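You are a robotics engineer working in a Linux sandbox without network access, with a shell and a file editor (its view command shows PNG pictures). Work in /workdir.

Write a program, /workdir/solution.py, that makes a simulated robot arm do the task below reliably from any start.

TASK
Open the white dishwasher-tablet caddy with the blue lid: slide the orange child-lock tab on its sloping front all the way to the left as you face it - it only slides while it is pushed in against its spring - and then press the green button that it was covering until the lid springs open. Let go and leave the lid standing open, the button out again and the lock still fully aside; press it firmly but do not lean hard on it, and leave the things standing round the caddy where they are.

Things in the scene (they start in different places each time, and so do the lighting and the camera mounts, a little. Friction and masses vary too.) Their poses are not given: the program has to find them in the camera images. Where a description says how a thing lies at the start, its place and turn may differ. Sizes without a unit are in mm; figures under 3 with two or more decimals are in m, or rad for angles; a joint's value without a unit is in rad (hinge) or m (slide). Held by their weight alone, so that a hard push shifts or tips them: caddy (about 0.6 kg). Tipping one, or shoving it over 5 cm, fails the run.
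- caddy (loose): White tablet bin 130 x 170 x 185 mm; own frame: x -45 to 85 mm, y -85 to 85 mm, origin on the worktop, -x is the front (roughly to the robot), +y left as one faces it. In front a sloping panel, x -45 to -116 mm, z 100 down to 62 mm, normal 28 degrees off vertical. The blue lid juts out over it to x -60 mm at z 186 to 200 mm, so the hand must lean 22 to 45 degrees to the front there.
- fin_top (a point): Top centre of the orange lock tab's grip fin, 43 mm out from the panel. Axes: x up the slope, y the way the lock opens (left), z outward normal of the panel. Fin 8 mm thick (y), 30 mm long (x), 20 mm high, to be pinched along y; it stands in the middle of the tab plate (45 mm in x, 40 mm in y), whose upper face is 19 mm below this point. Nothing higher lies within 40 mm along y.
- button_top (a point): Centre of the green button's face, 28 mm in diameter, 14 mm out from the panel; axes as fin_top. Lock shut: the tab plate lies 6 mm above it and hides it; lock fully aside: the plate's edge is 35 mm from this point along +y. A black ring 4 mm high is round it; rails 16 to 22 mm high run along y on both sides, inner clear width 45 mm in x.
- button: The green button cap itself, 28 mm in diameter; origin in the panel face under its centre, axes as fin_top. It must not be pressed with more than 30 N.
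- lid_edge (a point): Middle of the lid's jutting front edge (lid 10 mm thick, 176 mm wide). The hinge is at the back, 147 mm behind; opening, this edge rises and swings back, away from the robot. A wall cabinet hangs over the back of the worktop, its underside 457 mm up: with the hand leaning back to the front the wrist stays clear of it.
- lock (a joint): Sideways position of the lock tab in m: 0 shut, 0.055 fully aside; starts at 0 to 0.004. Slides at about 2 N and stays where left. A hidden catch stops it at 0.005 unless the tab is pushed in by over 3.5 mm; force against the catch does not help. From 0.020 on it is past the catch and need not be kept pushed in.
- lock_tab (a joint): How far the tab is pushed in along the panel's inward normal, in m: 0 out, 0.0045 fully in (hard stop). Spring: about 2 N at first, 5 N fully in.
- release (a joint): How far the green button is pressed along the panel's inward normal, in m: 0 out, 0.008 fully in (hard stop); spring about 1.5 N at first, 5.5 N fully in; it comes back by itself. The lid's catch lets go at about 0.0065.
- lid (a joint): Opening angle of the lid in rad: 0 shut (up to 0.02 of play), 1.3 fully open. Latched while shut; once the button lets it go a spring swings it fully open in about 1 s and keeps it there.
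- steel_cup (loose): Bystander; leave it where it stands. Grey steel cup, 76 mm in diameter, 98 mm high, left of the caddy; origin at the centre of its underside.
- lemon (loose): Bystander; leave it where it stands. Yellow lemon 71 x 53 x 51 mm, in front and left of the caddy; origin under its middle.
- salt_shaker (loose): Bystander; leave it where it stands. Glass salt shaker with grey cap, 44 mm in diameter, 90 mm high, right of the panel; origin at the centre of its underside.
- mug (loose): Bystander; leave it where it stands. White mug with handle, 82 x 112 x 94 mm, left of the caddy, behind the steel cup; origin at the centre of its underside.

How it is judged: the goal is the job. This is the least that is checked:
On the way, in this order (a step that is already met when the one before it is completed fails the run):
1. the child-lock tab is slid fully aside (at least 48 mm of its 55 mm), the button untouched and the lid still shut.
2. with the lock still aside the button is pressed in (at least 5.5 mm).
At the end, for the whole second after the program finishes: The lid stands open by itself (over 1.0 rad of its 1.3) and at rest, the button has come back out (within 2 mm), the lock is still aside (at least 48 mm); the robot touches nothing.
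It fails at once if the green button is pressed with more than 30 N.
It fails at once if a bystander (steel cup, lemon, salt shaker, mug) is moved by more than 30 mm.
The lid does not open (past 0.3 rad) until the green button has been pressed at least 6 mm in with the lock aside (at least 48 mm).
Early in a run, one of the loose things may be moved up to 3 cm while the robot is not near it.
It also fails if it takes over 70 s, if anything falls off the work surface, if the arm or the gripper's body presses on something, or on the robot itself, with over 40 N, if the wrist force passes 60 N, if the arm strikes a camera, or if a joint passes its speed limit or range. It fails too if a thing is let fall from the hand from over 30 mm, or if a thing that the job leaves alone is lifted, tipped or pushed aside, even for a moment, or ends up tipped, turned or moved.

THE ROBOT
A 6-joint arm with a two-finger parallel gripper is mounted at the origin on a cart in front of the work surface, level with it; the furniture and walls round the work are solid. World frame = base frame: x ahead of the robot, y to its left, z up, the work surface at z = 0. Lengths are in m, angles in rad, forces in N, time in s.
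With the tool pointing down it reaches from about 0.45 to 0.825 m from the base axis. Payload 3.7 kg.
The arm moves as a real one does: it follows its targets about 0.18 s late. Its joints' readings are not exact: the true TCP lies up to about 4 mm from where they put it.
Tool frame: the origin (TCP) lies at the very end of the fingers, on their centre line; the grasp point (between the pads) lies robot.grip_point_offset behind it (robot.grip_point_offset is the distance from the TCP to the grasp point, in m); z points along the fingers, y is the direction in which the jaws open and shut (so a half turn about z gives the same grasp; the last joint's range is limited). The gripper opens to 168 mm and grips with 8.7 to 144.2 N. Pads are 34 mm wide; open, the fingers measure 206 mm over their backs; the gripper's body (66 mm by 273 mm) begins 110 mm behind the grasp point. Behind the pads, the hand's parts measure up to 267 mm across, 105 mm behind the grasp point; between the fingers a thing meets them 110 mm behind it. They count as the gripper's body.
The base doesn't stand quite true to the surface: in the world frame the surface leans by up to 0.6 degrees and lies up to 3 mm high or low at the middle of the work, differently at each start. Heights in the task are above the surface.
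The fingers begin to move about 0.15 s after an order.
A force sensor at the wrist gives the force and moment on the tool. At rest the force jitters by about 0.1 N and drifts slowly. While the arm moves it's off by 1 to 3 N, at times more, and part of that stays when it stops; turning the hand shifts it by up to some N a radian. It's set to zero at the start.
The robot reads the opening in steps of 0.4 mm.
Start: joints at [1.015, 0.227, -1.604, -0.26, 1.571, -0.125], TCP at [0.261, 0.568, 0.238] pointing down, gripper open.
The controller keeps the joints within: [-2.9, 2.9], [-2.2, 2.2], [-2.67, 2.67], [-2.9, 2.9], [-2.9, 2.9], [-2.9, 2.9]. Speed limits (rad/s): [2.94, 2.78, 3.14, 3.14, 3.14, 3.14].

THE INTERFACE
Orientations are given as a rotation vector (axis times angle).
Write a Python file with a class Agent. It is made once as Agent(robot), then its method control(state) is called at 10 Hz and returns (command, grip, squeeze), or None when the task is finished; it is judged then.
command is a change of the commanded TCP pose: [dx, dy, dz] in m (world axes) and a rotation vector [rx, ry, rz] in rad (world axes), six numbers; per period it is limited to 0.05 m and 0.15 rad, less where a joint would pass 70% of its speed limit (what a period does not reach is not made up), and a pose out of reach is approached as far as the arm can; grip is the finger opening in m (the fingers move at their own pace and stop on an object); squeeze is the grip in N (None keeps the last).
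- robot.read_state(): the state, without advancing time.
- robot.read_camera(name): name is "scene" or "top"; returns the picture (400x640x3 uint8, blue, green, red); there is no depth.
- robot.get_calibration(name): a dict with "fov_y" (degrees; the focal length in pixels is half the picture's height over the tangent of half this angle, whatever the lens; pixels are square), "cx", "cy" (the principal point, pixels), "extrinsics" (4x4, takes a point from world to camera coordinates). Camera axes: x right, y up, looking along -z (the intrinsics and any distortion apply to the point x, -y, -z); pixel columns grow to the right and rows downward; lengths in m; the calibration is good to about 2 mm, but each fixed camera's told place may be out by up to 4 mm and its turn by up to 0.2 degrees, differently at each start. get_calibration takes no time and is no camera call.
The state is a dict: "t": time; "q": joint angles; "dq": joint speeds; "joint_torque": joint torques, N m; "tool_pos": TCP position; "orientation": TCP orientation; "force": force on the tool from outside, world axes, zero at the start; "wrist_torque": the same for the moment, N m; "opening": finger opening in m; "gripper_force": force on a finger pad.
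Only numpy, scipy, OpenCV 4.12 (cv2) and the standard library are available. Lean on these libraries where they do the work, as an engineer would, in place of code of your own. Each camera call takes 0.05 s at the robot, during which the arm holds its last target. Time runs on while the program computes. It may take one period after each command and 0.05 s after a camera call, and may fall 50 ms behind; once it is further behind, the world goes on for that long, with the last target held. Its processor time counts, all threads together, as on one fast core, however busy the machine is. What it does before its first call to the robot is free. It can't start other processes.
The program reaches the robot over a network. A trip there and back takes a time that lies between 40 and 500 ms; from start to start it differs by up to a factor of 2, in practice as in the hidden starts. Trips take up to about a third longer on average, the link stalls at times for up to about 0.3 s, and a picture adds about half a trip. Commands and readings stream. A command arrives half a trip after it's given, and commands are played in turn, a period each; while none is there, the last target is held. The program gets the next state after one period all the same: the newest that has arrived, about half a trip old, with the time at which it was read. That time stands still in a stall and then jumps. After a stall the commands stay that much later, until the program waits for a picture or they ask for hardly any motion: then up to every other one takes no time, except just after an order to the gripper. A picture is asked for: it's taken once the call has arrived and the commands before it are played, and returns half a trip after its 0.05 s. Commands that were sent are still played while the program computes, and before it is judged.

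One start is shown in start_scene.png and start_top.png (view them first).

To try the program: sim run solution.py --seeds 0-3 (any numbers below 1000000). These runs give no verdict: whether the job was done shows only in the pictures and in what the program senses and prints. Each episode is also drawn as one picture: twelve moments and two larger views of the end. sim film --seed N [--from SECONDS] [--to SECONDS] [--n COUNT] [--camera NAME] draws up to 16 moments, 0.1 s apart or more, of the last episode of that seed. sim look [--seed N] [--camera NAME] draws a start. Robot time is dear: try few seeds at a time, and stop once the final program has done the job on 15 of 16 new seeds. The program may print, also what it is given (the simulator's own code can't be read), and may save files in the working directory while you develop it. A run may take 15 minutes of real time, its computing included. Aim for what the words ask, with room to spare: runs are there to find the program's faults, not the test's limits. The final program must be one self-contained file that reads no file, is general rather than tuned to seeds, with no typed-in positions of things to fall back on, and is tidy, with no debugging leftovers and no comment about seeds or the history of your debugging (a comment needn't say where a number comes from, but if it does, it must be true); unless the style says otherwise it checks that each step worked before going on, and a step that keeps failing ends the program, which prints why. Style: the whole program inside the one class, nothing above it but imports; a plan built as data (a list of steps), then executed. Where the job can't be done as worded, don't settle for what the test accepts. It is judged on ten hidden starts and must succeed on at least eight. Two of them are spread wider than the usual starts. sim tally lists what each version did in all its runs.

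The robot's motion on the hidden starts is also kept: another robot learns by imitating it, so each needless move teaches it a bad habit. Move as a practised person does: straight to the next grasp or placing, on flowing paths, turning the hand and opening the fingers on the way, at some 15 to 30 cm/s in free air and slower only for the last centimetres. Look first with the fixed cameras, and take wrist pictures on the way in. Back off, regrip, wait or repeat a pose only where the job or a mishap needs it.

View /workdir/start_scene.png

View /workdir/start_top.png

```bash
cd /workdir; ls -la; sim --help; sim run --help; sim look --help; sim film --help; python3 -V; nproc
```

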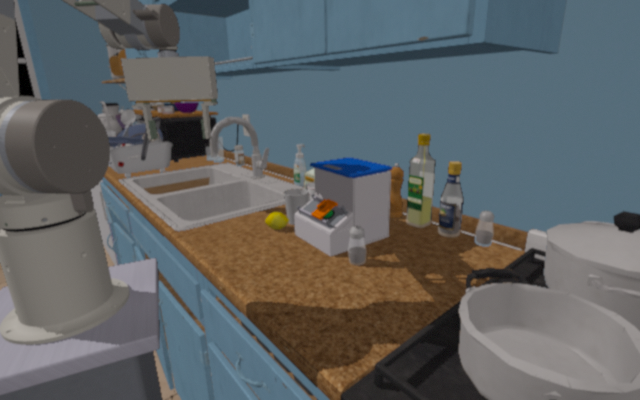

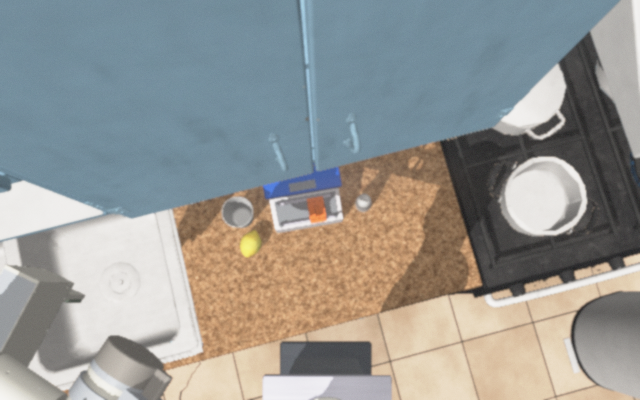

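```text
total 668
drwxr-xr-x  3 agent agent   4096 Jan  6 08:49 .
drwxr-xr-x 23 root  root    4096 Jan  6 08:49 ..
drwxr-xr-x  2 agent agent   4096 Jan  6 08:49 pics
-rw-r--r--  1 agent agent 306348 Jan  1  1970 start_scene.png
-rw-r--r--  1 agent agent 360795 Jan  1  1970 start_top.png
usage: sim [-h] {run,look,film,tally} ...

positional arguments:
  {run,look,film,tally}

options:
  -h, --help            show this help message and exit
usage: sim run [-h] [--seeds SEEDS] [--film] program

positional arguments:
  program

options:
  -h, --help     show this help message and exit
  --seeds SEEDS
  --film
usage: sim look [-h] [--seed SEED] [--camera CAMERA]

options:
  -h, --help       show this help message and exit
  --seed SEED
  --camera CAMERA
usage: sim film [-h] [--seed SEED] [--from START] [--to STOP] [--n N]
                [--camera CAMERA]

options:
  -h, --help       show this help message and exit
  --seed SEED
  --from START
  --to STOP
  --n N
  --camera CAMERA
Python 3.13.15
4
```

```bash
cd /workdir; mkdir -p dev data; cat > dev/grab.py <<'E'
import numpy as np, cv2, pickle, time, os, glob
class Agent:
    def __init__(s, robot):
        s.r=robot
        print([a for a in dir(robot) if not a.startswith('_')], robot.grip_point_offset)
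        st=robot.read_state()
        d={'state':st}
        for n in ('scene','top'):
            d[n]=robot.read_camera(n); d[n+'_cal']=robot.get_calibration(n)
            print(robot.read_state()['t'])
        d['scene2']=robot.read_camera('scene'); d['top2']=robot.read_camera('top')
        k=len(glob.glob('/workdir/data/g*.pkl'))
        pickle.dump(d,open('/workdir/data/g%03d.pkl'%k,'wb'))
        print(k,st,d['scene_cal'],d['top_cal'])
    def control(s,st):
        return None
E
time sim run dev/grab.py --seeds 0; ls pics data; sim look --seed 1; ls pics; python3 -c "import scipy, cv2, numpy; print(scipy.__version__, numpy.__version__)"; pip list 2>/dev/null
```

```text
seed 0: ran (2.63 s)
  peaks (forces smoothed over 0.04 s; joint_speed as a share of its limit): {'wrist_N': 0.02, 'joint_speed': 0.0}
  printed:
    ['IKError', 'get_calibration', 'grip_point_offset', 'read_camera', 'read_state'] 0.0115
    0.2333
    0.575
    0 {'t': 0.0, 'q': array([ 1.01489877,  0.22723369, -1.60495396, -0.25952858,  1.57080256,
           -0.12510621]), 'dq': array([ 6.87174148e-04, -3.17159162e-04, -1.52503381e-03, -3.34953913e-04,
           -1.25567490e-03, -3.07808338e-06]), 'joint_torque': array([-7.18142698e-02, -4.49774947e+01,  3.36163654e+01, -8.80264047e+00,
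           -2.59646479e-02,  1.11780362e-02]), 'tool_pos': array([0.26072579, 0.56749318, 0.23758105]), 'orientation': array([ 2.64423459,  1.69488049, -0.0026447 ]), 'force': array([0., 0., 0.]), 'wrist_torque': array([-5.36676866e-05, -7.55121496e-04,  4.56780846e-04]), 'gripper_force': 0.0, 'opening': 0.167926} {'fov_y': 60.07390080710217, 'cx': 324.3219673015432, 'cy': 193.05365154266855, 'extrinsics': array([[ 0.89844379, -0.4379238 , -0.03196097, -0.4821229 ],
           [ 0.1550313 ,  0.24827545,  0.95620322, -0.20759594],
           [-0.41080902, -0.8640498 ,  0.29095343, -0.67504003],
           [ 0.        ,  0.        ,  0.        ,  1.        ]])} {'fov_y': 38.787278679556636, 'cx': 329.315655558858, 'cy': 210.62470345284999, 'extrinsics': array([[ 0.00405187, -0.99998634, -0.00330214,  0.00931036],
           [ 0.9895364 ,  0.00353322,  0.14424021, -0.57088707],
           [-0.14422658, -0.00385203,  0.98953719, -1.36803708],
           [ 0.        ,  0.        ,  0.        ,  1.        ]])}
1 run
data:
g000.pkl

pics:
picture: /workdir/pics/look_1.png
look_1.png
1.16.1 2.3.5

real	0m9.522s
user	0m0.040s
sys	0m0.000s
```

View /workdir/pics/look_1.png

```bash
cd /workdir; cat > dev/crop.py <<'E'
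import pickle,cv2,numpy as np
d=pickle.load(open('data/g000.pkl','rb'))
for n in('scene','top'):
    print(d[n+'_cal'].keys(), np.linalg.inv(d[n+'_cal']['extrinsics'])[:3,3], np.abs(d[n].astype(float)-d[n+'2']).std())
a=cv2.resize(d['scene'][130:290,250:430],None,fx=5,fy=5,interpolation=cv2.INTER_CUBIC)
b=cv2.resize(d['top'][130:290,220:400],None,fx=5,fy=5,interpolation=cv2.INTER_CUBIC)
cv2.imwrite('pics/c.png',np.hstack([a,b]))
E
python3 dev/crop.py
```

View /workdir/pics/c.png

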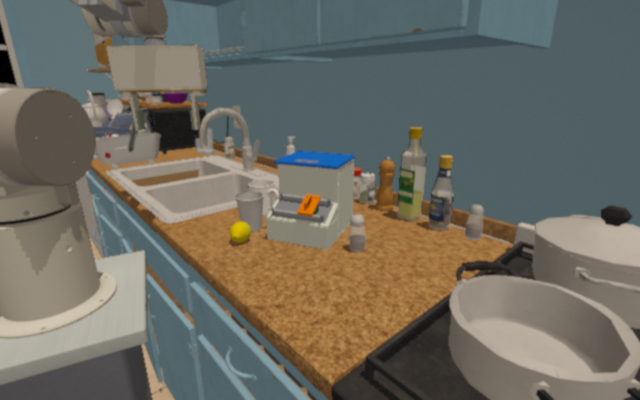

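```text
dict_keys(['fov_y', 'cx', 'cy', 'extrinsics']) [ 0.18803166 -0.74286031  0.37950001] 0.7291127596144775
dict_keys(['fov_y', 'cx', 'cy', 'extrinsics']) [0.36756851 0.00605758 1.43609919] 1.4408938934789801
```

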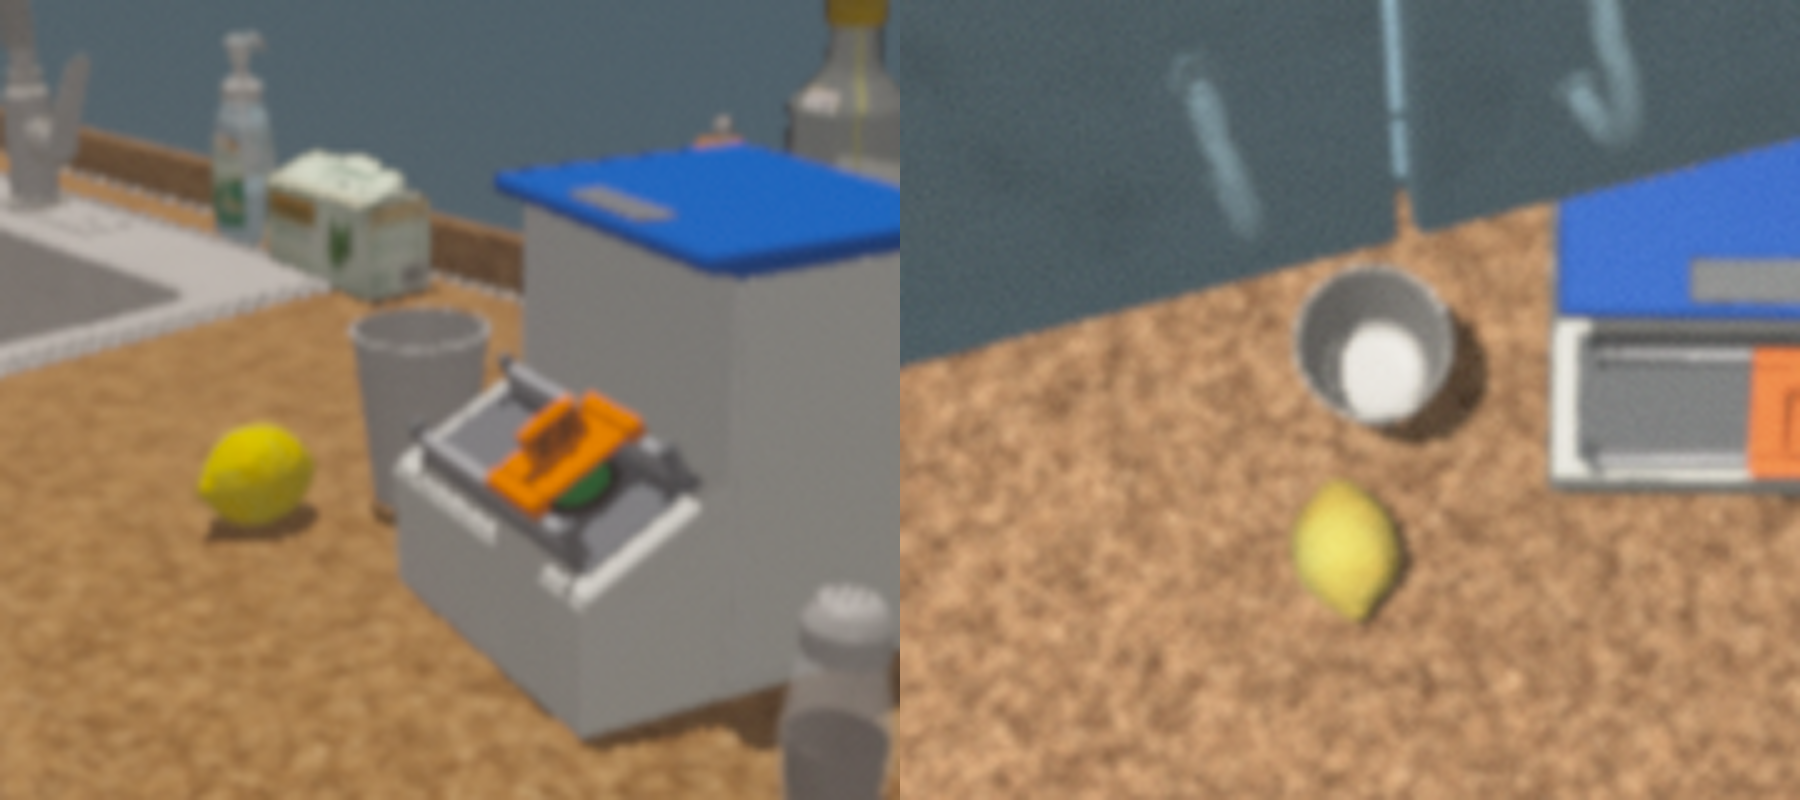

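```bash
cd /workdir; sed -i "s/        print(k,st.*/        print(k)/; /print(\[a for/d; /print(robot.read_state/d; /scene2/d" dev/grab.py; for s in 1 2 3 4 5 6 7 8 9 10 11; do sim run dev/grab.py --seeds $s | tr '\n' ' '; echo; done
cat > dev/crop.py <<'E'
import pickle,cv2,numpy as np,glob
A=[];B=[]
for f in sorted(glob.glob('data/g*.pkl')):
    d=pickle.load(open(f,'rb'))
    A.append(cv2.resize(d['scene'][110:290,220:460],None,fx=2,fy=2,interpolation=cv2.INTER_CUBIC))
    B.append(cv2.resize(d['top'][110:290,200:440],None,fx=2,fy=2,interpolation=cv2.INTER_CUBIC))
for n,L in(('a',A),('b',B)):
    cv2.imwrite('pics/%s.png'%n,np.vstack([np.hstack(L[i:i+4]) for i in range(0,12,4)]))
E
python3 dev/crop.py
```

View /workdir/pics/a.png

View /workdir/pics/b.png

```text
seed 1: ran (1.77 s)   peaks (forces smoothed over 0.04 s; joint_speed as a share of its limit): {'wrist_N': 0.06, 'joint_speed': 0.0}   printed:     1 1 run 
seed 2: ran (1.83 s)   peaks (forces smoothed over 0.04 s; joint_speed as a share of its limit): {'wrist_N': 0.04, 'joint_speed': 0.0}   printed:     2 1 run 
seed 3: ran (1.87 s)   peaks (forces smoothed over 0.04 s; joint_speed as a share of its limit): {'wrist_N': 0.02, 'joint_speed': 0.0}   printed:     3 1 run 
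seed 4: ran (1.84 s)   peaks (forces smoothed over 0.04 s; joint_speed as a share of its limit): {'wrist_N': 0.03, 'joint_speed': 0.0}   printed:     4 1 run 
seed 5: ran (2.1 s)   peaks (forces smoothed over 0.04 s; joint_speed as a share of its limit): {'wrist_N': 0.04, 'joint_speed': 0.0}   printed:     5 1 run 
seed 6: ran (1.74 s)   peaks (forces smoothed over 0.04 s; joint_speed as a share of its limit): {'wrist_N': 0.04, 'joint_speed': 0.0}   printed:     6 1 run 
seed 7: ran (1.82 s)   peaks (forces smoothed over 0.04 s; joint_speed as a share of its limit): {'wrist_N': 0.03, 'joint_speed': 0.0}   printed:     7 1 run 
seed 8: ran (1.75 s)   peaks (forces smoothed over 0.04 s; joint_speed as a share of its limit): {'wrist_N': 0.03, 'joint_speed': 0.0}   printed:     8 1 run 
seed 9: ran (1.72 s)   peaks (forces smoothed over 0.04 s; joint_speed as a share of its limit): {'wrist_N': 0.03, 'joint_speed': 0.0}   printed:     9 1 run 
seed 10: ran (1.72 s)   peaks (forces smoothed over 0.04 s; joint_speed as a share of its limit): {'wrist_N': 0.03, 'joint_speed': 0.0}   printed:     10 1 run 
seed 11: ran (1.8 s)   peaks (forces smoothed over 0.04 s; joint_speed as a share of its limit): {'wrist_N': 0.04, 'joint_speed': 0.0}   printed:     11 1 run
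```

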